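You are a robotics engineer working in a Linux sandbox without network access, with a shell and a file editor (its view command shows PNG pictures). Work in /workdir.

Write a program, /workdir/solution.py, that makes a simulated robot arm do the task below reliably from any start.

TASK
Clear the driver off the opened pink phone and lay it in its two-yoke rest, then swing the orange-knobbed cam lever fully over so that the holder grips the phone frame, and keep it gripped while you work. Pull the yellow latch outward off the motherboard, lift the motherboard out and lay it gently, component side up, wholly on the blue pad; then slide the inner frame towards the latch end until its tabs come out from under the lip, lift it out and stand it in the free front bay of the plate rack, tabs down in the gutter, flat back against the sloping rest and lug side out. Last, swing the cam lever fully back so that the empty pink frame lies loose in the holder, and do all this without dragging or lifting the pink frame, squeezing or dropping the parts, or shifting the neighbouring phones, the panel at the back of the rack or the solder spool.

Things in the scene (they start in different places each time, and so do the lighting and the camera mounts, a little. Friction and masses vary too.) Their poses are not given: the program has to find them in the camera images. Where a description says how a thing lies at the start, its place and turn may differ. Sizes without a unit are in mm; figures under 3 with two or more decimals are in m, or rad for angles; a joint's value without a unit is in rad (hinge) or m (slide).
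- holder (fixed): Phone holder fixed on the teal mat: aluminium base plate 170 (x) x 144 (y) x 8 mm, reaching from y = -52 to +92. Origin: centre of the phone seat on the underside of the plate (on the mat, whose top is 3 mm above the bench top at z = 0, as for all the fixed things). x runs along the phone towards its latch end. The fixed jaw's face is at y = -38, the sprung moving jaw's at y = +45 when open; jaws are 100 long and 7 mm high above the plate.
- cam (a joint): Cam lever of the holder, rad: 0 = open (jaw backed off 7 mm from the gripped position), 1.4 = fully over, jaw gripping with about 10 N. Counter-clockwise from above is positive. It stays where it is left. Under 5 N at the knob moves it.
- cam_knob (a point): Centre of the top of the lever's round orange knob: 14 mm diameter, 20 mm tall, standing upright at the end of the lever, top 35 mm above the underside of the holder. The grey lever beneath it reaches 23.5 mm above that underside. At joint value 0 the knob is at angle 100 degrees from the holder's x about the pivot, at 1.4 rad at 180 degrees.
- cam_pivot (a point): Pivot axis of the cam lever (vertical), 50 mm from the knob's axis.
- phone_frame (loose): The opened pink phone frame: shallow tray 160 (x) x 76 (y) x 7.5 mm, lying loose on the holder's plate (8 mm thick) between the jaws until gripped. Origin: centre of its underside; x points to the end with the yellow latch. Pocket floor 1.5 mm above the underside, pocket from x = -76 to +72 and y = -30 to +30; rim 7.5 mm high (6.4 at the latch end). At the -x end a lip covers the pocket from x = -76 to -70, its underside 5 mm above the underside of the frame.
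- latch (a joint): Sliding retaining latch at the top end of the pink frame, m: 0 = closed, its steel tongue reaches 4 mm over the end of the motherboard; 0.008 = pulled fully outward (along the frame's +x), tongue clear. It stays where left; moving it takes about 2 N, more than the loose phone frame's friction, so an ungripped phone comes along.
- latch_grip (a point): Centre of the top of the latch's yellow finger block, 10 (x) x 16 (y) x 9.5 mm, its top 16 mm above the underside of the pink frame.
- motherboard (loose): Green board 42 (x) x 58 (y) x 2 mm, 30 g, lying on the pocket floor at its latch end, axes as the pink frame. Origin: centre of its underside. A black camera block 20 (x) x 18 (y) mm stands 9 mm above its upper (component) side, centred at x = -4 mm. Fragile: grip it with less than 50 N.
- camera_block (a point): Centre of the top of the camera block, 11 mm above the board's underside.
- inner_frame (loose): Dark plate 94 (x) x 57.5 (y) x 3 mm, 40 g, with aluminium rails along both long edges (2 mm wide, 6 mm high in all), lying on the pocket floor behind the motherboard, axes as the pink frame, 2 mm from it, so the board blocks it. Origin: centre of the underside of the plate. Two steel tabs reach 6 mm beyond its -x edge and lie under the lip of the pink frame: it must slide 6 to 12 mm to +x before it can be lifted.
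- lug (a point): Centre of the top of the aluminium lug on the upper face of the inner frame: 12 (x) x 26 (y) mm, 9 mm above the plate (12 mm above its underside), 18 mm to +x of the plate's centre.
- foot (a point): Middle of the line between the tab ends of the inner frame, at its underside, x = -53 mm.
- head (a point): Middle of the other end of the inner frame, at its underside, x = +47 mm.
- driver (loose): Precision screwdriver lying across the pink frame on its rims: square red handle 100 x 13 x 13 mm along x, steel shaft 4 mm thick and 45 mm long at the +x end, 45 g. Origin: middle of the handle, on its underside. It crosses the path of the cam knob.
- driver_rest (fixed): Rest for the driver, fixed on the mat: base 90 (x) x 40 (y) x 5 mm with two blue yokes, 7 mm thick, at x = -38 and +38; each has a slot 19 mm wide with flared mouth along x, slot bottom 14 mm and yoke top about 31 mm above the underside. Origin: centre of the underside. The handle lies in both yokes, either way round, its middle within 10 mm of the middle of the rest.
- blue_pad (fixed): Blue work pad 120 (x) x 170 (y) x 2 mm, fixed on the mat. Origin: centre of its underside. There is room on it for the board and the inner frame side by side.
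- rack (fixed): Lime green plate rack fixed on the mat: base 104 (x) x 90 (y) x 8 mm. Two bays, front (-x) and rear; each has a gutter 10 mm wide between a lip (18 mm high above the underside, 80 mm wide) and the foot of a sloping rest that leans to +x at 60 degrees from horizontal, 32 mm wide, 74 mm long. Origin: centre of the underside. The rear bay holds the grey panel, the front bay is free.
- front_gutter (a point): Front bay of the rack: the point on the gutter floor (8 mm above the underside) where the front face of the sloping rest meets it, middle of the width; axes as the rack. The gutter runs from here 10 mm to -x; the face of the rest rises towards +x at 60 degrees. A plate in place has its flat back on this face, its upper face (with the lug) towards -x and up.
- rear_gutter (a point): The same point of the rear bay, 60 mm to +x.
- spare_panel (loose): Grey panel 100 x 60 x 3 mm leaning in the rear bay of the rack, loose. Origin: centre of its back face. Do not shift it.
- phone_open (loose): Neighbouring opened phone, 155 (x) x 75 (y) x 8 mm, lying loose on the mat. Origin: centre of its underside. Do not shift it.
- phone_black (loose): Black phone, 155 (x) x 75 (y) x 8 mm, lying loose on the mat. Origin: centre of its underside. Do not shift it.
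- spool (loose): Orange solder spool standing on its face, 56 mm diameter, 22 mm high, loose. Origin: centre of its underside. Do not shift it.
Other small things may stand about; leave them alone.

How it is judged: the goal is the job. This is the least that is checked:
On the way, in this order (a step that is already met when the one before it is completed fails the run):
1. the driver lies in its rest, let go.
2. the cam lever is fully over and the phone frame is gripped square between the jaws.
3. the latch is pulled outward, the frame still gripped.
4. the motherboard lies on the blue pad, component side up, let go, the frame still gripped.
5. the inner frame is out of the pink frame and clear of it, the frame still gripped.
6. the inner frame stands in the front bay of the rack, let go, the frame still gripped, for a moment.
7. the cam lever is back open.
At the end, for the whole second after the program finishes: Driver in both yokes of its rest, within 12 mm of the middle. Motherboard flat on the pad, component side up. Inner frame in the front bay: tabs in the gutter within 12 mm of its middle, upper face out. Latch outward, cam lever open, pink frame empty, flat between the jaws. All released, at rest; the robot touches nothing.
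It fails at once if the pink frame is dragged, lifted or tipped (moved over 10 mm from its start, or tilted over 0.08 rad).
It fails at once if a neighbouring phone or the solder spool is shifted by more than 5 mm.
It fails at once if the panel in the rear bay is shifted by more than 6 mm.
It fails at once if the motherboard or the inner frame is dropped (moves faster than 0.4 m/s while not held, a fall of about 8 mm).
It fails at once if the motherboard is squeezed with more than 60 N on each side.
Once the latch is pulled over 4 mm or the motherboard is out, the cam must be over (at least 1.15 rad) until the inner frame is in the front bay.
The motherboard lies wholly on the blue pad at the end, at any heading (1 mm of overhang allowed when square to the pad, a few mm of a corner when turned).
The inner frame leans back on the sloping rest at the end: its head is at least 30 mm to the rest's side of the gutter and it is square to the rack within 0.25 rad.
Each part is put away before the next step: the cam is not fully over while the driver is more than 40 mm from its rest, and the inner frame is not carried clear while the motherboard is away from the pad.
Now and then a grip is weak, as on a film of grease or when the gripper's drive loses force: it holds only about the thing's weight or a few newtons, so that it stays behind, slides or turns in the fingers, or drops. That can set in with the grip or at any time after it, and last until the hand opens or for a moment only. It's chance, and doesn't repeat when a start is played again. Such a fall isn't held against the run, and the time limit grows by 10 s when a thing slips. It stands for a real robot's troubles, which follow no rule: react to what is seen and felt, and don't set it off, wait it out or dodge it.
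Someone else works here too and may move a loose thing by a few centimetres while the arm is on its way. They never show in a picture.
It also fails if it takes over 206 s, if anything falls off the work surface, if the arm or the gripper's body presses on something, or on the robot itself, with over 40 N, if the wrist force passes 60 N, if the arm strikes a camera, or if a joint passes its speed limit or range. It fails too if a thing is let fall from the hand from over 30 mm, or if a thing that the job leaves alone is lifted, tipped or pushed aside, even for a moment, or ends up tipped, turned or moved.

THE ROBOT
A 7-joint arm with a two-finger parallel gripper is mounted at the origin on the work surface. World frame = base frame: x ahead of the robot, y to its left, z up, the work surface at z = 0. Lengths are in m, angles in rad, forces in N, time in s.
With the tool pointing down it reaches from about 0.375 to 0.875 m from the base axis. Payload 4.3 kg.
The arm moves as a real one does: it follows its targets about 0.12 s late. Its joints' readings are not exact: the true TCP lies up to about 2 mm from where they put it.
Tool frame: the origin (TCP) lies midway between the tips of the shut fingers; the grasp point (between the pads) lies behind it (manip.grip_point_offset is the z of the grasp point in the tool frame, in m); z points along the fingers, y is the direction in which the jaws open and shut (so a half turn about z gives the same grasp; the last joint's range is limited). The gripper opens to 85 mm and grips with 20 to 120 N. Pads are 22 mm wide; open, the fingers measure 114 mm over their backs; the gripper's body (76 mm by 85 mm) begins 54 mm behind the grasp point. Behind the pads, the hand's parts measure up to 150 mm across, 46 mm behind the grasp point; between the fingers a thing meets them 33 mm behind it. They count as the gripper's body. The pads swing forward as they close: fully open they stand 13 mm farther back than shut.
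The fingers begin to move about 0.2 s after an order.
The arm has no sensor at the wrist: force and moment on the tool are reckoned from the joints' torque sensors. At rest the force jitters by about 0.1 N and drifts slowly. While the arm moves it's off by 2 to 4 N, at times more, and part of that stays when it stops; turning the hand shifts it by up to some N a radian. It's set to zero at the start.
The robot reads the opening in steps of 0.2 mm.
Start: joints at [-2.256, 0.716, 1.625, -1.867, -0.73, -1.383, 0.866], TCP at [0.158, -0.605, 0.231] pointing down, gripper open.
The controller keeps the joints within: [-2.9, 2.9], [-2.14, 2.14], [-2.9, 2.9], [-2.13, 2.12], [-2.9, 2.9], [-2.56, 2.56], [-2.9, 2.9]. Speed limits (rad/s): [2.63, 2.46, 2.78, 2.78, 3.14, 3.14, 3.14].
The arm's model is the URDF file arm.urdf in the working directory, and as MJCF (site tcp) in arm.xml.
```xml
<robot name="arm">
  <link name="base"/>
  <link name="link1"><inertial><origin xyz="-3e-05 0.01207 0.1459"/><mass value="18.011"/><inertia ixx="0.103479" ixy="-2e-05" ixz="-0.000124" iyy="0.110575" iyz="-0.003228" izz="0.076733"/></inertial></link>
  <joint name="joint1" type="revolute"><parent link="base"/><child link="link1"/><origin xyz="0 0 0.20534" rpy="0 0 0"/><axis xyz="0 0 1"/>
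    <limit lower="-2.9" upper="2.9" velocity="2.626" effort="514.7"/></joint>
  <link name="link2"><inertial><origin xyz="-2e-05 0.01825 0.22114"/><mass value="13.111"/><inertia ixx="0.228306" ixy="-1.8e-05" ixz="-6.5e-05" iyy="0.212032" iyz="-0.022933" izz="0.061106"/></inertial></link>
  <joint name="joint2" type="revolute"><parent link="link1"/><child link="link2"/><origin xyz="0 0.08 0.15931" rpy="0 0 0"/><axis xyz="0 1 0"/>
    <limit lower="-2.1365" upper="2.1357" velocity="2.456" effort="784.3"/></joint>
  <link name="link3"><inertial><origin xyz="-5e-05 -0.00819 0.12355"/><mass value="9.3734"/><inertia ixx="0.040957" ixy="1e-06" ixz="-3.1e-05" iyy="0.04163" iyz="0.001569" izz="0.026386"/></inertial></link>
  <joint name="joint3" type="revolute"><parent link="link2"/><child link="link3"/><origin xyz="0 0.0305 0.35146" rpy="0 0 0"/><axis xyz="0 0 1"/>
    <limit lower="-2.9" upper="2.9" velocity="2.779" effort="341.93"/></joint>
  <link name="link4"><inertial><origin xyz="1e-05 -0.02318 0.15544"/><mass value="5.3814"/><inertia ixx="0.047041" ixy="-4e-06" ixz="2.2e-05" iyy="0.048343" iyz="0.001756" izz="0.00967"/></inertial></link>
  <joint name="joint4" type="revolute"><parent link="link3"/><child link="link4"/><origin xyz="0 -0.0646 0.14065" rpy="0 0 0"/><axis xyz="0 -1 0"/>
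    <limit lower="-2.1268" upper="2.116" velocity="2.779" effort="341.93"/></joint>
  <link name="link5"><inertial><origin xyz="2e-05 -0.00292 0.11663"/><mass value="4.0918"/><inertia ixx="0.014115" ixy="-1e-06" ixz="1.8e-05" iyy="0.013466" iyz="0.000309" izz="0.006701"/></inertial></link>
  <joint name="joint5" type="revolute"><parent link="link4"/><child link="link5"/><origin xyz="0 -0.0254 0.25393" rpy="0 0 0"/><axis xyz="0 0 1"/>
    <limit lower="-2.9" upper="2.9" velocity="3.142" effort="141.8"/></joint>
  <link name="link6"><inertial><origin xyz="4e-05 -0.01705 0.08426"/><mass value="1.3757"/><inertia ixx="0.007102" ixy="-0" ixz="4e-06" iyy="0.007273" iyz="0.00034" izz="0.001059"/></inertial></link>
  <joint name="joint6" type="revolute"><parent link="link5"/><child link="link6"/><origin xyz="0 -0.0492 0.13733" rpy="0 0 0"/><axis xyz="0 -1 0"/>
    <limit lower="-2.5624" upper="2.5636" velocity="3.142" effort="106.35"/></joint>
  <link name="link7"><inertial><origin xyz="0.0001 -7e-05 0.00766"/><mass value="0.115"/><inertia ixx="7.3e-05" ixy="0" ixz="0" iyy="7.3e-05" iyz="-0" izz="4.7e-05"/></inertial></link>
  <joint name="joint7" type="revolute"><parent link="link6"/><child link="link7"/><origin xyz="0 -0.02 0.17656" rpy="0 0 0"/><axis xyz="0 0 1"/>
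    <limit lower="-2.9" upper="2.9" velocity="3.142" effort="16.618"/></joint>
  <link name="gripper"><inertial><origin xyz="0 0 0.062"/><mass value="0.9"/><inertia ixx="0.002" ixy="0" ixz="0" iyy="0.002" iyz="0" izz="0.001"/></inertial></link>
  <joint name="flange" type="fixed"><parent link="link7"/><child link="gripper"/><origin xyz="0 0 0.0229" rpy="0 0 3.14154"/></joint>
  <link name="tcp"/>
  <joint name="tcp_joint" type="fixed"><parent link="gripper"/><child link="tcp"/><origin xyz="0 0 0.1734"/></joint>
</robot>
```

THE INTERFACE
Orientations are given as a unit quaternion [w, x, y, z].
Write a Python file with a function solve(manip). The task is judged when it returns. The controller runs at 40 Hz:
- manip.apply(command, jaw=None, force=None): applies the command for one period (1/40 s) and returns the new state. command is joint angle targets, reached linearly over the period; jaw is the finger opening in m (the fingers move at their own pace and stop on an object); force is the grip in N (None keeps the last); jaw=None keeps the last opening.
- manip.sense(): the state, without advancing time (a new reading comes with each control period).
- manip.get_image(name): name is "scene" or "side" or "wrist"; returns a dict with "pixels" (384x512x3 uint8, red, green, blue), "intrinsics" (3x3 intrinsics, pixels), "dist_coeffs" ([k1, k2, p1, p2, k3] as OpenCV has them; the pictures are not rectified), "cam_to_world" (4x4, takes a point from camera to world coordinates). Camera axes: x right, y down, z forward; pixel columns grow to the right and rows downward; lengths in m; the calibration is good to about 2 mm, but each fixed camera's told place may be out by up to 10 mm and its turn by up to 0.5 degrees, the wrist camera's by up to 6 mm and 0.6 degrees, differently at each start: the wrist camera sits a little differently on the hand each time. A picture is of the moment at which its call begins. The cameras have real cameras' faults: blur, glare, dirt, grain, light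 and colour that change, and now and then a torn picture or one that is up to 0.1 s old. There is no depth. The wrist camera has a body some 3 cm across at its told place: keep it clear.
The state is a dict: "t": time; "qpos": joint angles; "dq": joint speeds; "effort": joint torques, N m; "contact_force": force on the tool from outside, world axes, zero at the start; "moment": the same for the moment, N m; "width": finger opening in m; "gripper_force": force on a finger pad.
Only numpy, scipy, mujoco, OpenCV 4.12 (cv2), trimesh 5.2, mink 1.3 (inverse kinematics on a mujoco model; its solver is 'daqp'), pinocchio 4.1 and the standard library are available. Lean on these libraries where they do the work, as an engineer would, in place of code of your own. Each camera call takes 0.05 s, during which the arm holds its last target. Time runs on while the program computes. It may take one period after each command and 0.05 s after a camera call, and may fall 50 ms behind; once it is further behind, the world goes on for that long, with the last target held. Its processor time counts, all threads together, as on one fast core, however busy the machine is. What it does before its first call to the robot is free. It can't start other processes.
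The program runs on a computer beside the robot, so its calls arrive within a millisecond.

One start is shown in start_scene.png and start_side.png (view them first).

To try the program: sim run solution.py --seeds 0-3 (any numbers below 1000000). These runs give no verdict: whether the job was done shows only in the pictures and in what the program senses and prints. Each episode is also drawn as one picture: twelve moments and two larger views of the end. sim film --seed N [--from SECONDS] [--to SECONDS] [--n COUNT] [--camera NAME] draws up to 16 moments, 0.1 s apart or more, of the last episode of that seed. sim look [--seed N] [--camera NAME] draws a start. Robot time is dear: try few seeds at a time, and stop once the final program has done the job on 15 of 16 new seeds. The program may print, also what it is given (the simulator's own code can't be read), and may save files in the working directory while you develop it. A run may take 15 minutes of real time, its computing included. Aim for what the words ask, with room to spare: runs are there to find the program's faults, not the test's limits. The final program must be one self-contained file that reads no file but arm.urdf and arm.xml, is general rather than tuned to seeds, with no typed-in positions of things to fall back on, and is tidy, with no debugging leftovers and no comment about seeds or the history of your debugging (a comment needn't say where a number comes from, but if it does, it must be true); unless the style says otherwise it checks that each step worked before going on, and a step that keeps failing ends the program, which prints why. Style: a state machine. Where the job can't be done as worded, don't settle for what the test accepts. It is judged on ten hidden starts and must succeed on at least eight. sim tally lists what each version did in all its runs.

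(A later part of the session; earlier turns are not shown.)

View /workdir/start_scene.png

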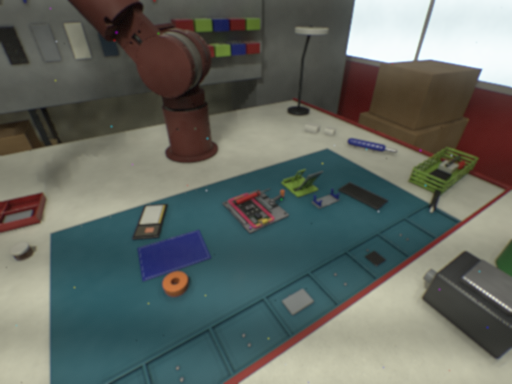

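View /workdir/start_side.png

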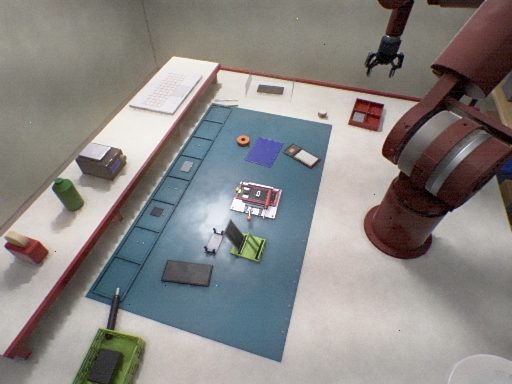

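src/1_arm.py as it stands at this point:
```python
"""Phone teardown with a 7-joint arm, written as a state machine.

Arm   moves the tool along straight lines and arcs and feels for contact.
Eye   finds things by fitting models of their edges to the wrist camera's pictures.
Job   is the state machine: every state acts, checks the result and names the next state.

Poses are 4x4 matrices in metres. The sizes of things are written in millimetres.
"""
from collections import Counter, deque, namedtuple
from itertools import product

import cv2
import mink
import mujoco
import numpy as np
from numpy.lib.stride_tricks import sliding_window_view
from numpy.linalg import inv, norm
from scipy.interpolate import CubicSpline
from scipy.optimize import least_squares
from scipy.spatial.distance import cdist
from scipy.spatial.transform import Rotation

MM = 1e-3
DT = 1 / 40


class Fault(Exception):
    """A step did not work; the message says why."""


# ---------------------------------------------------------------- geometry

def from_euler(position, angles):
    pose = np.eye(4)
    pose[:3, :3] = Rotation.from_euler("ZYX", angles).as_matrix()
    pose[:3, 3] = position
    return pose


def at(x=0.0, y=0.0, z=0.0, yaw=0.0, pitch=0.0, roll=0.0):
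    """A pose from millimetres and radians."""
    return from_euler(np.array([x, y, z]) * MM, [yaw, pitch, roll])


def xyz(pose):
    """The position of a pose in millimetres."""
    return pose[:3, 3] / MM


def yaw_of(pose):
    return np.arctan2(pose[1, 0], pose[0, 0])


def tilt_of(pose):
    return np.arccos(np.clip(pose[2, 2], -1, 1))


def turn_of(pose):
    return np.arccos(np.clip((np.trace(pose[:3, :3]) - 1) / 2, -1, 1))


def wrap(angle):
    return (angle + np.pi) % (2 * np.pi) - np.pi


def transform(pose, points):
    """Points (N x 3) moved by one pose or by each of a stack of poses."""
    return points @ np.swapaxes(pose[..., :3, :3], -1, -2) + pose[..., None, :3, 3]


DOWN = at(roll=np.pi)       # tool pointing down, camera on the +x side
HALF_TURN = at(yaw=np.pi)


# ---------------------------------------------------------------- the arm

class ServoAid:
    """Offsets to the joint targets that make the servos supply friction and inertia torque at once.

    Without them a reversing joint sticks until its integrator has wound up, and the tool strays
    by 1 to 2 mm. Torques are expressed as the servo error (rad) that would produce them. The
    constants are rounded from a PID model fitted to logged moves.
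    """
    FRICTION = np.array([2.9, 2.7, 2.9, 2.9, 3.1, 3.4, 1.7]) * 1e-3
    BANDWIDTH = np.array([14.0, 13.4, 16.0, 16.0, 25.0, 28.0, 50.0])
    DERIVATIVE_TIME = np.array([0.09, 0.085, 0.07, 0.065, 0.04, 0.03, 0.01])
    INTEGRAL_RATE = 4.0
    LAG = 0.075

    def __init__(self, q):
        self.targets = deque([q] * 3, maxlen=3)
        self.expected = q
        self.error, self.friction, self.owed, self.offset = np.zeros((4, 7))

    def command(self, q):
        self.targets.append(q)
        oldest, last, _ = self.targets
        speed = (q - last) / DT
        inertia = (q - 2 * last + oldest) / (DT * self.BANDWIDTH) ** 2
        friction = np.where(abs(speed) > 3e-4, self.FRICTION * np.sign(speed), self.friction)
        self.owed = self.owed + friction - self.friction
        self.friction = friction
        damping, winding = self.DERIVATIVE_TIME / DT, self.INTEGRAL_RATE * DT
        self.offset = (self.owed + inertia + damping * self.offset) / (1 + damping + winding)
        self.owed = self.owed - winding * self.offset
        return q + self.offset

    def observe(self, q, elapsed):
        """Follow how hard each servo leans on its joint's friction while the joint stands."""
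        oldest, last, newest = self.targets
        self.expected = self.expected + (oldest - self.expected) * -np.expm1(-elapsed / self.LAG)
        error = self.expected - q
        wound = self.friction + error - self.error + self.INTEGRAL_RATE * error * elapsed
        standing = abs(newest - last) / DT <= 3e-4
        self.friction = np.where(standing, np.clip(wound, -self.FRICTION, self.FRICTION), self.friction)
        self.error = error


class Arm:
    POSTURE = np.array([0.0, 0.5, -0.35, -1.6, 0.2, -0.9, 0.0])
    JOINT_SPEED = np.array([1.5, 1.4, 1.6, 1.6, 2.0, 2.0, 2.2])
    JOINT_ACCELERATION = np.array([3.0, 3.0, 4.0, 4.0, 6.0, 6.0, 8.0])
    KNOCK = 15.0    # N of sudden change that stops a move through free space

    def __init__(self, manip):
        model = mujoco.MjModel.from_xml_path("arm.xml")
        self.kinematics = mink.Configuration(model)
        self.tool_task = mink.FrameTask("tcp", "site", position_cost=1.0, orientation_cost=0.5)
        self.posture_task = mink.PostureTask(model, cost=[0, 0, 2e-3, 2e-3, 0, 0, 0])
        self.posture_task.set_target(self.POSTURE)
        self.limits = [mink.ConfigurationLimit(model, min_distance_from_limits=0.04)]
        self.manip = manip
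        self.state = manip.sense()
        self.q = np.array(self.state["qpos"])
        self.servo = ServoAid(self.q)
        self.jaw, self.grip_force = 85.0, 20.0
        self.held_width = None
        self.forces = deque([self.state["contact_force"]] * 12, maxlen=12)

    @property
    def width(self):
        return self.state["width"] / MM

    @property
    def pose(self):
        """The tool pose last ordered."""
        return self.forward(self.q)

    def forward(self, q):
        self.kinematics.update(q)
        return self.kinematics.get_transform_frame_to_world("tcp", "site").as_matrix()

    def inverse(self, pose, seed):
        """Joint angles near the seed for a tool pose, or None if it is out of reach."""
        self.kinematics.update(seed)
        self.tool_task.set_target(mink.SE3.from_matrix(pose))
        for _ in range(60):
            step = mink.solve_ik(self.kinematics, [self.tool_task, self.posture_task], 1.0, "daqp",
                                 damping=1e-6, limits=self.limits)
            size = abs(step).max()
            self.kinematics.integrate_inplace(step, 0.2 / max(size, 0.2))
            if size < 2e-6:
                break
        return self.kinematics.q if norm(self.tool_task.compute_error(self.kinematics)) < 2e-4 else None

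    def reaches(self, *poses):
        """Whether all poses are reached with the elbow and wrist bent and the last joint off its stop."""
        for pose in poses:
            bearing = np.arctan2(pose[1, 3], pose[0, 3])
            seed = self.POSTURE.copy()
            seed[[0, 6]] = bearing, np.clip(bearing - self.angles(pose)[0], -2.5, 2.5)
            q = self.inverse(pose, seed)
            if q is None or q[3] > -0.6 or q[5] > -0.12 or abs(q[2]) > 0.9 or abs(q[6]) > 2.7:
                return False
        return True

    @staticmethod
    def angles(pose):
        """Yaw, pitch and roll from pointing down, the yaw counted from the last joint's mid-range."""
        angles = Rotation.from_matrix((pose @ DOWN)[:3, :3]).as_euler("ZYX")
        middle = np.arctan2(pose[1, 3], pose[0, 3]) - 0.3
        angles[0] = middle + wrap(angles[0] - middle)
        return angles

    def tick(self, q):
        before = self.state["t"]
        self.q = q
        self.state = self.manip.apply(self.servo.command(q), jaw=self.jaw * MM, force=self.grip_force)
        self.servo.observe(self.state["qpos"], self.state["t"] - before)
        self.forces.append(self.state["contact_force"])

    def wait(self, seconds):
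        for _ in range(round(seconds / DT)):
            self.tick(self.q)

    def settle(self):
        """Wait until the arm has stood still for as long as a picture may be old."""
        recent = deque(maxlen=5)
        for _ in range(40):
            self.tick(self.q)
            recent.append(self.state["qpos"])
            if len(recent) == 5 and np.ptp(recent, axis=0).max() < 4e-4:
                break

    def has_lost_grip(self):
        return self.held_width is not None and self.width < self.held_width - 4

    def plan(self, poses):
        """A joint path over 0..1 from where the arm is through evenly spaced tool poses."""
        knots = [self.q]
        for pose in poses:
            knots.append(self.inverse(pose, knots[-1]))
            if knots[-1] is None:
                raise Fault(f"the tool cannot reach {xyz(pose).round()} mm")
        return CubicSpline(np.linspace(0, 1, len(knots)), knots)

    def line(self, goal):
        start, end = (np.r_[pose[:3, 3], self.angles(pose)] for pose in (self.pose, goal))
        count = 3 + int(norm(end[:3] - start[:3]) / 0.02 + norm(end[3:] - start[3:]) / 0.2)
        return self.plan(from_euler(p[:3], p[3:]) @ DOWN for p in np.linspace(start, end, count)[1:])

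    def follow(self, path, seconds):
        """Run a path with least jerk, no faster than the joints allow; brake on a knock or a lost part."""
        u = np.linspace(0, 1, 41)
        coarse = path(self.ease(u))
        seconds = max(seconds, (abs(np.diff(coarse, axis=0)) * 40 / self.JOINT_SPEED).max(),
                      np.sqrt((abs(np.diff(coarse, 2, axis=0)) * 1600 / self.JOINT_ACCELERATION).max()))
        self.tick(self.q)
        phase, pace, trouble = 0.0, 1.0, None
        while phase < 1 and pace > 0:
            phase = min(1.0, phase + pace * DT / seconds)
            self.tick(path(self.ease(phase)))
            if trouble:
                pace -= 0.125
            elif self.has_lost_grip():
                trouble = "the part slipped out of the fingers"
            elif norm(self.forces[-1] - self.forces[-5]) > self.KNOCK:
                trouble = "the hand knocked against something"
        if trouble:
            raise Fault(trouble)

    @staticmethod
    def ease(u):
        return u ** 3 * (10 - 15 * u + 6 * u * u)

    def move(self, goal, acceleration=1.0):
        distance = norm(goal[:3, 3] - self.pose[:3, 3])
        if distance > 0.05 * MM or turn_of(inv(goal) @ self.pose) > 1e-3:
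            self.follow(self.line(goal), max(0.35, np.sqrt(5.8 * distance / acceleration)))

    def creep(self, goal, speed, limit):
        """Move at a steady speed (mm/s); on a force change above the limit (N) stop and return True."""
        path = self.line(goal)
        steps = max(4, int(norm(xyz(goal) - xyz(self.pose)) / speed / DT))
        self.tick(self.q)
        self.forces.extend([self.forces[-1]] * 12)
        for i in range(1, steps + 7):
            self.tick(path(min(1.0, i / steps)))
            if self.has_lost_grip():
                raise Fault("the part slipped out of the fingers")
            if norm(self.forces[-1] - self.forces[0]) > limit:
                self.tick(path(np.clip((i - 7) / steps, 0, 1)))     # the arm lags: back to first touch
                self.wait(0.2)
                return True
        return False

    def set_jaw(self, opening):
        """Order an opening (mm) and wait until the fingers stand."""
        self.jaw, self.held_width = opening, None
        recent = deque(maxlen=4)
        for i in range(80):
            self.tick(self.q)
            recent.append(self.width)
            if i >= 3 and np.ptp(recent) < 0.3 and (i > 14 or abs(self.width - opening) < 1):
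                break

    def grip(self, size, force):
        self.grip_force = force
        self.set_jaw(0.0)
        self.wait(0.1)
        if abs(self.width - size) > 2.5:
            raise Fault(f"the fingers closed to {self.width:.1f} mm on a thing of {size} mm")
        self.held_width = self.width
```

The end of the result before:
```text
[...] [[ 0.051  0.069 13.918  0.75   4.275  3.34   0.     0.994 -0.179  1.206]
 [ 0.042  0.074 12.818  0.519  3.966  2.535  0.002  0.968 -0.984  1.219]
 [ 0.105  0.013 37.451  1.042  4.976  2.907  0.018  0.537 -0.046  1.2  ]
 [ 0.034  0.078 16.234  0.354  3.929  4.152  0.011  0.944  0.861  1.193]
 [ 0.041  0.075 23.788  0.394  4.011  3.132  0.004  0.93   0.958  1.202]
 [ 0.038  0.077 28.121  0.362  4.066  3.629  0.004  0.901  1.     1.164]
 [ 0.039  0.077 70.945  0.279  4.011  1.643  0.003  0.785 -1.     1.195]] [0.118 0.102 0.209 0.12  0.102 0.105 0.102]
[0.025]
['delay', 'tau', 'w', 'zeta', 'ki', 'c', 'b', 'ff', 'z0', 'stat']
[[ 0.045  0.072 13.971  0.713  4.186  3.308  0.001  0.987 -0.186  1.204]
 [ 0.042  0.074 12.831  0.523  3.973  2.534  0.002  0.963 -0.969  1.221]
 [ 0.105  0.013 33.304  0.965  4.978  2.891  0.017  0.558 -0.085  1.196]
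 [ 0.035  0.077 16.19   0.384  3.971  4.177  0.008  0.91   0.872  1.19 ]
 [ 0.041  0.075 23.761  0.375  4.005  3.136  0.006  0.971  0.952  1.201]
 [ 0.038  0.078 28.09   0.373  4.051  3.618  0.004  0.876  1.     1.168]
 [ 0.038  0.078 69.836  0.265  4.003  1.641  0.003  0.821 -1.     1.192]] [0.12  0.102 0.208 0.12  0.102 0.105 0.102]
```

```bash
cd /workdir; python - <<'E'
s=open('src/1_arm.py').read()
s=s.replace("[2.9, 2.7, 2.9, 2.9, 3.1, 3.4, 1.7]","[3.2, 2.55, 3.0, 4.1, 3.1, 3.6, 1.65]").replace("[14.0, 13.4, 16.0, 16.0, 25.0, 28.0, 50.0]","[14.0, 13.0, 17.0, 16.0, 24.0, 28.0, 70.0]").replace("[0.09, 0.085, 0.07, 0.065, 0.04, 0.03, 0.01]","[0.10, 0.08, 0.05, 0.045, 0.03, 0.025, 0.01]")
s=s.replace("    INTEGRAL_RATE = 4.0\n","    STICTION = 1.2 * FRICTION\n    INTEGRAL_RATE = 4.0\n    LEAD = 0.06\n")
s=s.replace("np.clip(wound, -self.FRICTION, self.FRICTION)","np.clip(wound, -self.STICTION, self.STICTION)")
s=s.replace("        self.owed = self.owed + friction - self.friction\n","        kick = (friction - self.friction) * self.LEAD / DT\n        self.owed = self.owed + friction - self.friction\n").replace("(self.owed + inertia +","(self.owed + kick + inertia +")
open('src/1_arm.py','w').write(s)
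E
cat > dev/t3.py <<'E'
def solve(manip,real=True):
    np.set_printoptions(precision=2,suppress=True,linewidth=200)
    a=Arm(manip);log=[];t0=a.tick
    def tick(q):
        t0(q);log.append(np.r_[xyz(a.forward(a.state['qpos']))-xyz(a.forward(a.servo.expected)),a.servo.error*1e3,norm(a.forces[-1]-a.forces[0])])
    a.tick=tick
    def rep(n):
        t=a.state['t'];a.settle();L=np.array(log);print(n,'settle',round(a.state['t']-t,2),abs(L).max(0),'end',L[-1,:3]);log.clear();a.wait(.3)
    if real:a.follow(CubicSpline([0,1],[a.q,a.inverse(at(480,-280,360)@DOWN,a.POSTURE)]),1);rep('start')
    a.move(at(520,50,100)@DOWN);rep('go')
    for d in [(0,0,-30),(9,0,0),(-9,0,0),(0,3,0)]: a.move(at(*d)@a.pose);rep(d)
    for d,v in [((0,0,-12),12),((8,0,0),8),((0,0,10),12),((0,0,-4),3)]: a.creep(at(*d)@a.pose,v,50);rep(('creep',d))
E
(cat src/1_arm.py dev/t3.py; cat <<'E'
import glob
class M:
    def __init__(s):
        s.P=np.load(glob.glob('data/sys_*.npy')[0]);s.P[2]=s.P[3];s.P[2,5]=3e-3;s.q=Arm.POSTURE.copy();s.v=0*s.q;s.r=s.q.copy();s.I=0*s.q;s.h=[s.q]*30;s.t=0
    def sense(s):return dict(qpos=s.q+np.random.randn(7)*1e-5,contact_force=np.zeros(3),t=s.t)
    def apply(s,cmd,**k):
        d,tau,w,ze,ki,c,b,ff,z0,st=s.P.T;h=.005;c0=s.h[-1]
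        for i in range(5):
            s.h.append(c0+(cmd-c0)*(i+1)/5);rv=(s.h[-9]-s.r)/(.075+h);s.r=s.r+rv*h;e=s.r-s.q;s.I=s.I+ki*e*h
            p=s.v+h*(w*w*(e+s.I)+2*ze*w*ff*rv);s.v=np.sign(p)*np.maximum(abs(p)-h*w*w*c*np.where(s.v==0,st,1),0)/(1+h*(2*ze*w+w*w*b));s.q=s.q+s.v*h
        s.t+=DT;return s.sense()
for l in [0,.04,.06,.075]:
    ServoAid.LEAD=l;print(l);solve(M(),False)
E
) > dev/r.py; python dev/r.py; cat src/1_arm.py dev/t3.py > dev/p3.py; sim run dev/p3.py --seeds 1
```

```text
0
go settle 0.47 [1.64 1.58 1.15 3.1  1.67 0.98 2.32 0.87 0.98 0.56 0.  ] end [ 0.22  0.49 -0.18]
(0, 0, -30) settle 0.32 [1.88 1.93 1.29 1.08 2.65 1.57 2.65 0.9  0.52 0.29 0.  ] end [-0.17 -0.41 -0.22]
(9, 0, 0) settle 0.25 [1.46 1.85 0.37 1.22 1.05 2.03 3.53 1.65 1.9  1.1  0.  ] end [ 0.3   0.19 -0.02]
(-9, 0, 0) settle 0.25 [1.91 1.15 0.41 1.44 1.48 2.37 4.06 1.81 1.85 1.05 0.  ] end [-0.04  0.12  0.28]
(0, 3, 0) settle 0.18 [0.68 0.31 0.32 1.13 0.81 0.62 1.06 0.73 0.6  0.85 0.  ] end [-0.67 -0.1   0.31]
('creep', (0, 0, -12)) settle 0.13 [0.8  0.53 0.32 0.9  0.81 0.63 1.08 2.35 2.21 1.04 0.  ] end [-0.12 -0.24 -0.01]
('creep', (8, 0, 0)) settle 0.13 [0.83 0.66 0.21 0.36 0.13 1.04 1.85 1.27 1.21 0.74 0.  ] end [0.06 0.05 0.01]
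('creep', (0, 0, 10)) settle 0.13 [0.52 0.49 0.75 0.44 1.52 0.39 0.57 0.19 0.3  0.22 0.  ] end [0.17 0.37 0.07]
('creep', (0, 0, -4)) settle 0.13 [0.53 0.56 0.49 0.63 0.84 0.49 0.63 0.87 0.81 0.53 0.  ] end [-0.3   0.55 -0.18]
0.04
go settle 0.47 [1.52 1.53 1.08 3.05 1.68 0.8  2.14 0.75 0.67 0.49 0.  ] end [ 0.06  0.39 -0.22]
(0, 0, -30) settle 0.35 [1.55 1.66 1.23 1.   2.54 1.29 2.18 0.82 0.5  0.28 0.  ] end [-0.07 -0.28 -0.14]
(9, 0, 0) settle 0.25 [1.12 1.45 0.36 1.06 1.05 1.47 2.69 1.15 1.37 0.7  0.  ] end [ 0.11  0.05 -0.04]
(-9, 0, 0) settle 0.23 [1.49 0.93 0.29 0.9  1.13 1.73 3.   1.11 1.2  0.58 0.  ] end [-0.03  0.12  0.19]
(0, 3, 0) settle 0.2 [0.59 0.27 0.24 0.78 0.59 0.57 0.89 0.5  0.49 0.66 0.  ] end [-0.57 -0.27  0.23]
('creep', (0, 0, -12)) settle 0.13 [0.65 0.68 0.25 0.54 0.6  0.58 0.9  1.79 1.76 0.73 0.  ] end [-0.04 -0.03 -0.04]
('creep', (8, 0, 0)) settle 0.13 [0.56 0.51 0.16 0.34 0.12 0.71 1.36 1.02 0.96 0.53 0.  ] end [0.04 0.04 0.  ]
('creep', (0, 0, 10)) settle 0.13 [0.37 0.51 0.48 0.41 0.99 0.41 0.56 0.19 0.26 0.15 0.  ] end [0.15 0.35 0.07]
('creep', (0, 0, -4)) settle 0.13 [0.52 0.56 0.42 0.6  0.72 0.51 0.63 0.75 0.71 0.43 0.  ] end [-0.29  0.53 -0.17]
0.06
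go settle 0.47 [1.44 1.51 1.05 3.03 1.69 0.72 2.03 0.75 0.58 0.47 0.  ] end [ 0.02  0.32 -0.21]
(0, 0, -30) settle 0.35 [1.4  1.49 1.21 0.96 2.49 1.11 1.94 0.82 0.47 0.3  0.  ] end [-0.02 -0.19 -0.12]
(9, 0, 0) settle 0.25 [0.9  1.19 0.37 0.95 1.06 1.09 2.15 0.81 1.04 0.6  0.  ] end [-0.01  0.02 -0.05]
(-9, 0, 0) settle 0.23 [1.21 0.75 0.24 0.71 0.95 1.27 2.33 0.75 0.83 0.44 0.  ] end [0.01 0.11 0.15]
(0, 3, 0) settle 0.2 [0.49 0.3  0.19 0.57 0.46 0.48 0.72 0.45 0.43 0.39 0.  ] end [-0.48 -0.3   0.19]
('creep', (0, 0, -12)) settle 0.13 [0.55 0.54 0.19 0.48 0.47 0.51 0.73 1.44 1.42 0.53 0.  ] end [-0.01  0.02 -0.04]
('creep', (8, 0, 0)) settle 0.13 [0.39 0.37 0.11 0.31 0.11 0.53 0.96 0.88 0.78 0.41 0.  ] end [0.06 0.03 0.02]
('creep', (0, 0, 10)) settle 0.13 [0.38 0.49 0.28 0.42 0.59 0.41 0.59 0.19 0.26 0.13 0.  ] end [0.15 0.33 0.05]
('creep', (0, 0, -4)) settle 0.13 [0.49 0.53 0.35 0.59 0.58 0.48 0.62 0.67 0.59 0.35 0.  ] end [-0.29  0.53 -0.18]
0.075
go settle 0.47 [1.35 1.5  1.03 3.01 1.67 0.68 1.93 0.74 0.58 0.47 0.  ] end [-0.06  0.28 -0.23]
(0, 0, -30) settle 0.35 [1.19 1.29 1.22 0.88 2.48 0.93 1.61 0.8  0.46 0.26 0.  ] end [ 0.06 -0.1  -0.1 ]
(9, 0, 0) settle 0.22 [0.66 0.91 0.41 0.9  1.11 0.76 1.6  0.53 0.67 0.31 0.  ] end [-0.07 -0.01 -0.06]
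(-9, 0, 0) settle 0.23 [0.88 0.6  0.22 0.61 0.8  0.86 1.66 0.44 0.47 0.24 0.  ] end [0.09 0.07 0.12]
(0, 3, 0) settle 0.23 [0.41 0.29 0.15 0.39 0.34 0.39 0.55 0.42 0.43 0.16 0.  ] end [-0.4  -0.29  0.14]
('creep', (0, 0, -12)) settle 0.13 [0.48 0.43 0.18 0.46 0.35 0.52 0.57 1.11 1.12 0.36 0.  ] end [-0.13  0.05 -0.09]
('creep', (8, 0, 0)) settle 0.13 [0.2  0.23 0.09 0.3  0.12 0.39 0.49 0.6  0.55 0.2  0.  ] end [0.03 0.04 0.  ]
('creep', (0, 0, 10)) settle 0.13 [0.36 0.5  0.15 0.41 0.32 0.39 0.59 0.16 0.22 0.21 0.  ] end [0.15 0.34 0.04]
('creep', (0, 0, -4)) settle 0.13 [0.47 0.53 0.3  0.58 0.43 0.49 0.62 0.55 0.51 0.25 0.  ] end [-0.28  0.52 -0.17]
seed 1: ran (17.15 s)
  peaks (forces smoothed over 0.04 s; joint_speed as a share of its limit): {'wrist_N': 1.05, 'joint_speed': 0.57}
  printed:
    start settle 0.23 [3.12 1.95 1.84 9.21 2.38 6.8  2.95 2.57 0.98 0.44 3.84] end [0.63 1.29 0.33]
    go settle 0.4 [3.13 3.84 4.35 6.87 9.42 1.03 5.86 1.47 2.02 0.8  3.14] end [-0.04  0.33  0.02]
    (0, 0, -30) settle 0.35 [1.83 0.66 1.25 1.28 2.7  0.59 2.69 0.52 0.55 0.52 2.73] end [-0.1  -0.29 -0.2 ]
    (9, 0, 0) settle 0.25 [1.29 0.63 0.18 0.68 1.26 0.81 2.54 0.96 0.92 0.62 2.77] end [-0.07  0.07 -0.05]
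    (-9, 0, 0) settle 0.25 [1.14 0.23 0.16 0.78 1.05 0.79 2.12 0.77 0.78 0.45 1.78] end [0.09 0.08 0.14]
    (0, 3, 0) settle 0.25 [0.53 0.63 0.16 0.59 0.44 0.54 0.65 0.45 0.48 0.36 1.26] end [-0.53  0.33 -0.01]
    ('creep', (0, 0, -12)) settle 0.12 [0.54 0.72 0.14 0.45 0.44 0.7  0.66 1.44 1.42 0.59 2.44] end [-0.05  0.13 -0.07]
    ('creep', (8, 0, 0)) settle 0.12 [0.34 0.35 0.1  0.33 0.11 0.76 0.92 0.79 0.72 0.43 1.57] end [0.01 0.01 0.  ]
    ('creep', (0, 0, 10)) settle 0.12 [0.34 0.48 0.43 0.37 0.87 0.35 0.51 0.25 0.28 0.14 1.48] end [0.11 0.22 0.06]
    ('creep', (0, 0, -4)) settle 0.12 [0.46 0.43 0.31 0.47 0.53 0.43 0.63 0.65 0.61 0.33 1.3 ] end [-0.31  0.4  -0.17]
seed 1 drawn, picture: /workdir/pics/film_9_1.png
1 run
```

```bash
cd /workdir; sed -i 's/LEAD = 0.06/LEAD = 0.08/; s/max(0.35, np.sqrt(5.8/max(0.55, np.sqrt(5.8/' src/1_arm.py; cat > src/2_eye.py <<'E'


# ---------------------------------------------------------------- what things look like

# Mixtures of red, green and blue in which a kind of surface is brighter than what lies beside it.
MIXTURES = {"light": (0.33, 0.34, 0.33), "metal": (1.0, -0.25, -0.25), "red": (1.0, -0.45, -0.55),
            "pink": (1.0, -1.0, 0.0), "yellow": (0.5, 0.5, -1.0), "blue": (0.0, -1.0, 1.0)}
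MIXTURE_MATRIX = np.array(list(MIXTURES.values()), np.float32)


def edge_point(position, inward, z, colour):
    """One row of a model. z is a height, or (bottom, top) of a wall of the same colour."""
    bottom, top = z if isinstance(z, tuple) else (z, z)
    mixture = list(MIXTURES).index(colour.removeprefix("not "))
    return [*position, top, *inward, 0, top - bottom, mixture, -1 if colour.startswith("not ") else 1]


def box(xs, ys, z, colour, sides="xXyY", spacing=4.0):
    """Points along a rectangle's sides: x is the side at the lower x, X at the higher, and so on."""
    rows = []
    for side in sides:
        axis, high = "xy".index(side.lower()), side.isupper()
        start, end = (ys, xs)[axis]
        count = max(1, round((end - start) / spacing))
        for along in np.linspace(start, end, count + 2)[1:-1]:
            position, inward = [along, along], [0, 0]
            position[axis], inward[axis] = (xs, ys)[axis][high], -1 if high else 1
            rows.append(edge_point(position, inward, z, colour))
    return rows


def disc(x, y, radius, z, colour, count):
    angles = np.arange(count) * 2 * np.pi / count
    return [edge_point((x + radius * c, y + radius * s), (-c, -s), z, colour)
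            for c, s in zip(np.cos(angles), np.sin(angles))]


class Shape:
    """A thing's visible edges in its own frame. Markings were measured in wrist pictures."""

    def __init__(self, name, parts, period=2 * np.pi):
        rows = np.concatenate(parts)
        self.name, self.period = name, period
        self.points, self.inward, self.wall = rows[:, :3] * MM, rows[:, 3:6], rows[:, 6] * MM
        self.mixture, self.sign = rows[:, 7].astype(int), rows[:, 8]
        self.along = np.cross(self.inward, [0, 0, 1])
        self.radius = norm(self.points[:, :2], axis=1).max()


HOLDER = Shape("holder", [
    box((-85, 85), (-52, 92), 8, "metal", spacing=8),
    box((-50, 50), (-41, -38), 15, "not light", "y", 8),
    box((23, 34), (68, 90), 8.5, "not light", "xX", 6),
    box((-34, -23), (68, 90), 8.5, "not light", "xX", 6),
    *(disc(x, y, 3.7, 8.5, "not light", 4) for x in (-77, 77) for y in (-44, 84))])
PHONE = Shape("pink frame", [
    box((-74, 74), (-38, 38), (2, 6.5), "pink", "yY", 7),
    box((-68, 70), (-30, 30), 7.5, "not pink", "yY", 14),
    box((-80, 80), (-32, 32), (2, 6.5), "pink", "x", 5),
    box((-77, -73), (-18, 18), 7.5, "yellow", "xX"),
    box((73, 79.5), (13, 29), 6.5, "yellow", "xX"),
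    box((73, 79.5), (-29, -13), 6.5, "yellow", "xX")])
INNER_FRAME = Shape("inner frame", [
    box((-46, 47), (26.75, 28.75), 6, "light", "yYX", 8),
    box((-46, 47), (-28.75, -26.75), 6, "light", "yYX", 8),
    box((12, 24), (-13, 13), 12, "light"),
    box((15, 21), (-8, 8), 12, "not light"),
    *(disc(x, y, 2, 3.2, "light", 4) for x in (-38, -14, 33) for y in (-17, 0, 17))])
BOARD = Shape("motherboard", [
    box((-18.5, 5.5), (13, 27), 3.5, "light", spacing=3),
    box((-12, 12), (-25.5, -12), 3.5, "light", spacing=3),
    box((8.5, 15.5), (-9, 11), 3.5, "yellow", spacing=3)])
DRIVER = Shape("driver", [
    box((-40, 39), (-6.5, 6.5), (2.5, 11), "red", "yY", 5),
    box((-40, 39), (-5, 5), 13, "red", "xX", 2),
    box((44, 50), (-5, 5), 13, "red", "x", 2),
    box((44, 50), (-5, 5), (2.5, 11), "red", "X", 2),
    box((44, 49), (-6, 6), (2.5, 11), "red", "yY", 2),
    box((55, 93), (-2, 2), 6.5, "metal", "yY", 8)])
LATCH = Shape("latch", [box((-5, 5), (-8, 8), (7.5, 16), "yellow", spacing=1.5)])
KNOB = Shape("cam knob", [disc(50, 0, 7, (16, 33.5), "red", 28)])
REST = Shape("driver rest", [
    box((-34, 34), (-20, 20), 5, "metal", "yY", 5),
    *(box((x - 3.5, x + 3.5), (-9, 9), (5, 14), "blue", "xX", 3) for x in (-38, 38)),
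    *(box((x - 3.5, x + 3.5), (y - 3, y + 3), (5, 29), "blue", "xX", 3) for x in (-38, 38) for y in (-15, 15))],
    period=np.pi)
PAD = Shape("blue pad", [box((-60, 60), (-85, 85), (0, 2), "blue", spacing=9)], period=np.pi)
RACK = Shape("rack", [
    box((-52, 52), (-45, 45), (0.5, 7.5), "yellow", "xyY", 6),
    box((-44, -34.3), (-39.5, 39.5), 8.2, "not yellow", "XyY", 5),
    box((-44, -34.3), (-39.5, 39.5), 8.2, "not yellow", "x", 12),
    box((16, 26), (-39.5, 39.5), 8.2, "not yellow", "yY", 5)])


def fingertip_setback(opening):
    """How far the fingertips stand behind the TCP at an opening, in mm."""
    return 57.2 - np.sqrt(57.5 ** 2 - (opening / 2 - 5.7) ** 2)


def hand_hulls(opening):
    """Corners of convex pieces that enclose the hand, in the tool frame."""
    inner, tip = opening / 2, -fingertip_setback(opening)
    hulls = [list(product((-39, 39), (-45, 45), (-72, -110)))]
    for side in (-1, 1):
        hulls.append([*product((-11.5, 11.5), (side * inner, side * (inner + 8)), [tip]),
                      *product((-12, 12), (side * inner, side * (inner + 15)), [tip - 38])])
        hulls.append([*product((-15, 15), (side * inner, side * (inner + 22)), [tip - 35]),
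                      *product((-20, 20), (side * inner, side * (inner + 34)), [tip - 46]),
                      *product((-20, 20), (side * 5, side * 75), [-100])])
    return [np.array(hull) * MM for hull in hulls]


# ---------------------------------------------------------------- the camera

Matches = namedtuple("Matches", "view points pixels normals mixture visible")
Sighting = namedtuple("Sighting", "pose quality")

# How far a pose may plausibly be from its guess: x, y, z in m and turns about them in rad.
LYING_FLAT = np.array([0.02, 0.02, 0.0003, 0, 0, 0.3])
LYING_ANYHOW = np.array([0.02, 0.02, 0.01, 0.15, 0.15, 0.3])


def displacement(vector):
    pose = np.eye(4)
    pose[:3, :3] = cv2.Rodrigues(vector[3:6])[0]
    pose[:3, 3] = vector[:3]
    return pose


class View:
    """One wrist picture and where the tool was when it was taken."""
    DIRECTIONS = 16

    def __init__(self, eye, image, tool, opening):
        self.eye, self.tool = eye, tool
        self.world_to_told = inv(image["cam_to_world"])
        self.intrinsics, self.distortion = image["intrinsics"], image["dist_coeffs"]
        pixels = cv2.GaussianBlur(image["pixels"].astype(np.float32), (0, 0), 0.8)
        self.layers = [cv2.transform(pixels, mixture[None]) for mixture in MIXTURE_MATRIX]
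        self.noise = np.array([np.median(abs(a[2::5, ::5] - a[:-2:5, ::5])) + 0.5 for a in self.layers])
        self.clear = np.zeros(pixels.shape[:2], np.uint8)
        self.clear[1:-1, 1:-1] = 1
        for hull in hand_hulls(opening):
            corners = self.project(transform(tool, hull)).astype(np.int32)
            cv2.fillConvexPoly(self.clear, cv2.convexHull(corners), 0)
        self.clear = cv2.erode(self.clear, np.ones((9, 9), np.uint8))
        self.response_cache = {}

    @property
    def camera(self):
        return inv(self.eye.mount @ self.world_to_told)

    def project(self, points, mount=None):
        """Pixels of world points; cv2.projectPoints is too slow for whole stacks of poses."""
        local = transform((self.eye.mount if mount is None else mount) @ self.world_to_told, points)
        plane = np.clip(local[..., :2] / np.maximum(local[..., 2:], 0.01), -3, 3)
        r2 = (plane ** 2).sum(-1, keepdims=True)
        k1, k2, _, _, k3 = self.distortion
        return plane * (1 + r2 * (k1 + r2 * (k2 + r2 * k3))) * self.intrinsics.diagonal()[:2] + self.intrinsics[:2, 2]

    def on_plane(self, pixels, height):
        plane = cv2.undistortPoints(np.reshape(pixels, (-1, 1, 2)), self.intrinsics, self.distortion)[:, 0]
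        camera = self.camera
        rays = np.c_[plane, np.ones(len(plane))] @ camera[:3, :3].T
        return camera[:3, 3] + rays * (height - camera[2, 3]) / rays[:, 2:]

    def shows(self, pixels):
        index = np.clip(pixels, 0, np.array(self.clear.shape[::-1]) - 1).astype(int)
        return self.clear[index[..., 1], index[..., 0]] > 0

    def outline(self, shape, poses):
        """For each pose: model points, their pixels, normals to the brighter side, and which show."""
        sight = (inv(poses) @ self.camera)[:, None, :3, 3] - shape.points
        points = np.repeat(shape.points[None], len(poses), axis=0)
        points[..., 2] -= shape.wall * ((sight * shape.inward).sum(-1) < 0)
        pixels = self.project(transform(poses, points))
        along = self.project(transform(poses, points + MM * shape.along)) - pixels
        normals = along[..., ::-1] * [1, -1] * shape.sign[:, None] / (norm(along, axis=-1, keepdims=True) + 1e-9)
        return points, pixels, normals, self.shows(pixels) & (sight[..., 2] > 0)

    def responses(self, shrink, margin):
        """How clearly (0..100) there is an edge near each pixel, per mixture and direction."""
        if (shrink, margin) not in self.response_cache:
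            maps = []
            for layer, noise in zip(self.layers, self.noise):
                small = cv2.resize(layer, None, fx=1 / shrink, fy=1 / shrink, interpolation=cv2.INTER_AREA)
                gx, gy = cv2.Sobel(small, -1, 1, 0, scale=0.25), cv2.Sobel(small, -1, 0, 1, scale=0.25)
                size = cv2.magnitude(gx, gy) + 1e-3
                clarity = 100 * size ** 2 / (size ** 2 + np.float32(4 + 3 * noise) ** 2)
                gx, gy = gx / size, gy / size
                for angle in np.arange(self.DIRECTIONS) * 2 * np.pi / self.DIRECTIONS:
                    facing = cv2.addWeighted(gx, 4 * np.cos(angle), gy, 4 * np.sin(angle), -3)
                    sharp = cv2.multiply(facing, clarity, dtype=cv2.CV_8U)
                    spread = cv2.addWeighted(sharp, 0.3, cv2.dilate(sharp, None), 0.7, 0)
                    maps.append(cv2.copyMakeBorder(spread, *[margin] * 4, cv2.BORDER_CONSTANT))
            self.response_cache[shrink, margin] = np.array(maps)
        return self.response_cache[shrink, margin]

    def candidates(self, shape, poses, slide, count, shrink=2):
        """The best of many trial poses, each free to slide by up to so many pixels."""
        margin = int(slide // shrink)
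        size = 2 * margin + 1
        windows = sliding_window_view(self.responses(shrink, margin), (size, size), axis=(1, 2))
        _, pixels, normals, visible = self.outline(shape, poses)
        direction = np.rint(np.arctan2(normals[..., 1], normals[..., 0]) / (2 * np.pi) * self.DIRECTIONS)
        layer = shape.mixture * self.DIRECTIONS + direction.astype(int) % self.DIRECTIONS
        cells = ((pixels + 0.5) // shrink).astype(int)
        ranked = []
        for i in np.flatnonzero(visible.mean(axis=1) > 0.2):
            seen = visible[i]
            total = windows[layer[i, seen], cells[i, seen, 1], cells[i, seen, 0]].sum(0, dtype=np.uint16)
            best = total.argmax()
            ranked.append((total.flat[best] / (seen.sum() + 0.2 * len(seen)), i, best))
        chosen = []
        for _, i, best in sorted(ranked, reverse=True)[:12 * count]:
            centre = transform(poses[i], shape.points).mean(0, keepdims=True)
            shift = (np.array([best % size, best // size]) - margin) * shrink
            pose = poses[i].copy()
            pose[:3, 3] += (self.on_plane(self.project(centre) + shift, centre[0, 2]) - centre)[0]
            if all(norm(xyz(pose) - xyz(other)) > 6 or turn_of(inv(pose) @ other) > 0.2 for other in chosen):
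                chosen.append(pose)
        return chosen[:count]

    def match(self, shape, pose, reach):
        """The clearest edge within reach (pixels) across each of the model's edge points."""
        points, pixels, normals, visible = (a[0] for a in self.outline(shape, pose[None]))
        offsets = np.arange(-reach - 1.25, reach + 1.3, 0.25)
        across = pixels[:, None] + normals[:, None] * offsets[:, None]
        sideways = (normals[:, ::-1] * [1.2, -1.2])[:, None]
        profile = np.zeros(across.shape[:2])
        for mixture, side in product(set(shape.mixture), (-1, 0, 1)):
            rows = shape.mixture == mixture
            where = (across[rows] + side * sideways[rows]).astype(np.float32)
            profile[rows] += cv2.remap(self.layers[mixture], where, None, cv2.INTER_CUBIC,
                                       borderMode=cv2.BORDER_REPLICATE) / 3
        slope, offsets = profile[:, 8:] - profile[:, :-8], offsets[5:-5]
        peaks = slope[:, 1:-1] * (slope[:, 1:-1] >= np.maximum(slope[:, :-2], slope[:, 2:]))
        best = (peaks * np.exp(-(offsets / reach) ** 2)).argmax(axis=1)
        found = visible & (peaks[np.arange(len(best)), best] > 2.5 * self.noise[shape.mixture])
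        pixels = pixels + normals * offsets[best, None]
        return Matches(self, points[found], pixels[found], normals[found], shape.mixture[found], visible.sum())


def misfit(matches, pose, mount=None):
    seen = matches.view.project(transform(pose, matches.points), mount)
    return ((seen - matches.pixels) * matches.normals).sum(axis=1)


def softened(errors, scale):
    """Residuals whose squares sum to the Cauchy loss, so that priors beside them stay quadratic."""
    return np.sign(errors) * scale * np.sqrt(np.log1p((errors / scale) ** 2))


class Eye:
    MOUNT_DOUBT = np.array([0.004, 0.004, 0.004, 0.007, 0.007, 0.007])

    def __init__(self, manip, arm):
        self.manip, self.arm = manip, arm
        self.mount = np.eye(4)      # from the told camera frame to the true one

    def look(self):
        self.arm.settle()
        tool = self.arm.forward(self.arm.state["qpos"])
        return View(self, self.manip.get_image("wrist"), tool, self.arm.width)

    @staticmethod
    def quality(shape, views, pose):
        """The share of the model's visible edge points that lie on an edge in the pictures."""
        matches = [view.match(shape, pose, 3) for view in views]
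        hits = sum((abs(misfit(m, pose)) < 1.5).sum() for m in matches)
        return hits / max(sum(m.visible for m in matches), 0.35 * len(shape.points))

    def refine(self, shape, views, guess, doubt, reaches=(6, 4, 3), pivot=np.eye(4)):
        """Fit a pose to the edges. It may leave the guess by about doubt, in the pivot's axes."""
        free = np.flatnonzero(doubt)
        basis, before, after = np.diag(doubt)[:, free], guess @ pivot, inv(pivot)

        def pose_of(x):
            return before @ displacement(basis @ x) @ after

        def residuals(x, matches, scale):
            pose = pose_of(x)
            return np.concatenate([softened(misfit(m, pose), scale) for m in matches] + [2 * x])

        x = np.zeros(len(free))
        for reach in reaches:
            matches = [view.match(shape, pose_of(x), reach) for view in views]
            x = least_squares(residuals, x, args=(matches, reach / 4), method="lm", ftol=1e-3).x
        return Sighting(pose_of(x), self.quality(shape, views, pose_of(x)))

    def search(self, shape, view, poses, slide, doubt=LYING_FLAT, count=3, shrink=2, pivot=np.eye(4)):
        """The best sighting that grows from any of the trial poses."""
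        sightings = [self.refine(shape, [view], pose, doubt, pivot=pivot)
                     for pose in view.candidates(shape, np.array(poses), slide, count, shrink)]
        return max(sightings, key=lambda s: s.quality, default=Sighting(poses[0], 0.0))

    def search_near(self, shape, view, guess):
        return self.search(shape, view, [guess @ at(yaw=yaw) for yaw in np.linspace(-0.12, 0.12, 9)], 20, count=1)

    def search_area(self, shape, view, centre, reach):
        """Look for a thing lying flat at any heading within reach (x, y in mm) of a point, at its height."""
        scale = view.intrinsics[0, 0] / (view.camera[2, 3] - centre[2] * MM)
        shrink = 3 if shape.radius * scale > 45 else 2
        turns = [at(yaw=yaw) for yaw in np.arange(0, shape.period, 2 * shrink / (shape.radius * scale))]
        cell = 60 / scale / MM
        xs, ys = (c + cell * np.arange(-round(r / cell), round(r / cell) + 1) for c, r in zip(centre, reach))
        places = np.array([at(x, y, centre[2]) for x, y in product(xs, ys)])
        return self.search(shape, view, (places[:, None] @ turns).reshape(-1, 4, 4), 36, count=4, shrink=shrink)

    def calibrate(self, sightings):
        """Solve for the camera's true mount together with the poses of things seen from several sides.

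        sightings maps a shape to (view, pose in that view) pairs. Returns each shape's pose.
        """
        guesses = {shape: pairs[-1][1] for shape, pairs in sightings.items()}
        flat = np.diag(LYING_FLAT)[:, [0, 1, 2, 5]]
        bloom = slice(6, 6 + len(MIXTURES))     # bright surfaces spill over their edges a little
        start = self.mount

        def unpack(x):
            moves = x[bloom.stop:].reshape(-1, 4)
            return (displacement(x[:6] * self.MOUNT_DOUBT) @ start,
                    {shape: guess @ displacement(flat @ move) for (shape, guess), move in zip(guesses.items(), moves)})

        def residuals(x, matches, scale):
            mount, poses = unpack(x)
            errors = [misfit(m, poses[shape], mount) - x[bloom][m.mixture] for shape, m in matches]
            return np.r_[softened(np.concatenate(errors), scale), 2 * x]

        x = np.zeros(bloom.stop + 4 * len(guesses))
        matches = [(shape, view.match(shape, pose, 3)) for shape, pairs in sightings.items() for view, pose in pairs]
        for scale in (5.0, 1.0, 0.6):
            x = least_squares(residuals, x, args=(matches, scale), method="lm", ftol=1e-3).x
            self.mount, poses = unpack(x)
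            matches = [(shape, m.view.match(shape, poses[shape], 3)) for shape, m in matches]
        return poses
E
cat > dev/t4.py <<'E'
def solve(manip):
    import pickle,time
    np.set_printoptions(precision=2,suppress=True,linewidth=200);cv2.setNumThreads(0)
    tag=int(manip.get_image('side')['cam_to_world'][0,3]*1e6);print('tag',tag)
    a=Arm(manip);out=[]
    class W:
        def get_image(s,n):
            im=manip.get_image(n);out.append((im,a.forward(a.state['qpos']),a.width));pickle.dump(out,open(f'data/sv_{tag}.pkl','wb'));return im
    e=Eye(W(),a);best={}
    for i,(x,y) in enumerate([(480,-290),(540,0),(480,290)]):
        if i==0:a.follow(CubicSpline([0,1],[a.q,a.inverse(at(x,y,360)@DOWN,a.POSTURE)]),1)
        else:a.move(at(x,y,360)@DOWN)
        v=e.look()
        for sh in (HOLDER,PAD,RACK,REST):
            t=time.process_time();s=e.search_area(sh,v,(x+30,y,3),(170,170));print(i,sh.name,xyz(s.pose),round(yaw_of(s.pose),2),round(s.quality,2),round(time.process_time()-t,2),a.state['t'])
            if sh not in best or s.quality>best[sh].quality:best[sh]=s
    p=xyz(best[HOLDER].pose@at(0,15));w=yaw_of(best[HOLDER].pose)
    if best[HOLDER].quality<.4 or abs(w)>.5:return
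    a.move(at(*xyz(best[RACK].pose)[:2],140)@at(-20)@DOWN);e.look()
    for y in (1.4,0,-1.57):a.move(at(p[0],p[1],90,w+y)@at(-20)@DOWN);e.look()
    a.move(at(0,0,50)@a.pose);a.move(at(*xyz(best[REST].pose)[:2],140)@at(-20)@DOWN);e.look()
E
cat src/1_arm.py src/2_eye.py dev/t4.py > dev/p4.py; sim run dev/p4.py --seeds 1-1
```

```text
seed 1: ran (19.03 s, 1.06 s of it while the program computed)
  peaks (forces smoothed over 0.04 s; joint_speed as a share of its limit): {'wrist_N': 0.95, 'joint_speed': 0.69}
  printed:
    tag 328836
    0 holder [523.42 -75.87   3.  ] 0.23 0.95 0.23 2.775
    0 blue pad [ 563.17 -352.46    2.99] 0.12 1.0 0.06 2.775
    0 rack [ 695.63 -213.06    3.  ] 1.39 0.79 0.16 2.775
    0 driver rest [531.06 -64.68   2.99] 1.87 0.62 0.06 2.775
    1 holder [524.17 -76.15   2.95] 0.23 0.98 0.19 4.8917
    1 blue pad [ 388.56 -112.25    3.  ] 0.35 0.62 0.07 4.8917
    1 rack [551.86 -75.65   3.01] -2.93 0.69 0.16 4.8917
    1 driver rest [ 670.   -215.37    2.99] 1.39 1.0 0.06 4.8917
    2 holder [329.99 260.15   3.  ] -0.09 0.61 0.18 7.0667
    2 blue pad [285.64 319.21   3.  ] 3.03 0.0 0.05 7.0667
    2 rack [404.58 300.9    3.  ] -0.08 1.0 0.15 7.0667
    2 driver rest [330.07 332.01   3.  ] 3.06 0.76 0.06 7.0667
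seed 1 drawn, picture: /workdir/pics/film_10_1.png
1 run
```

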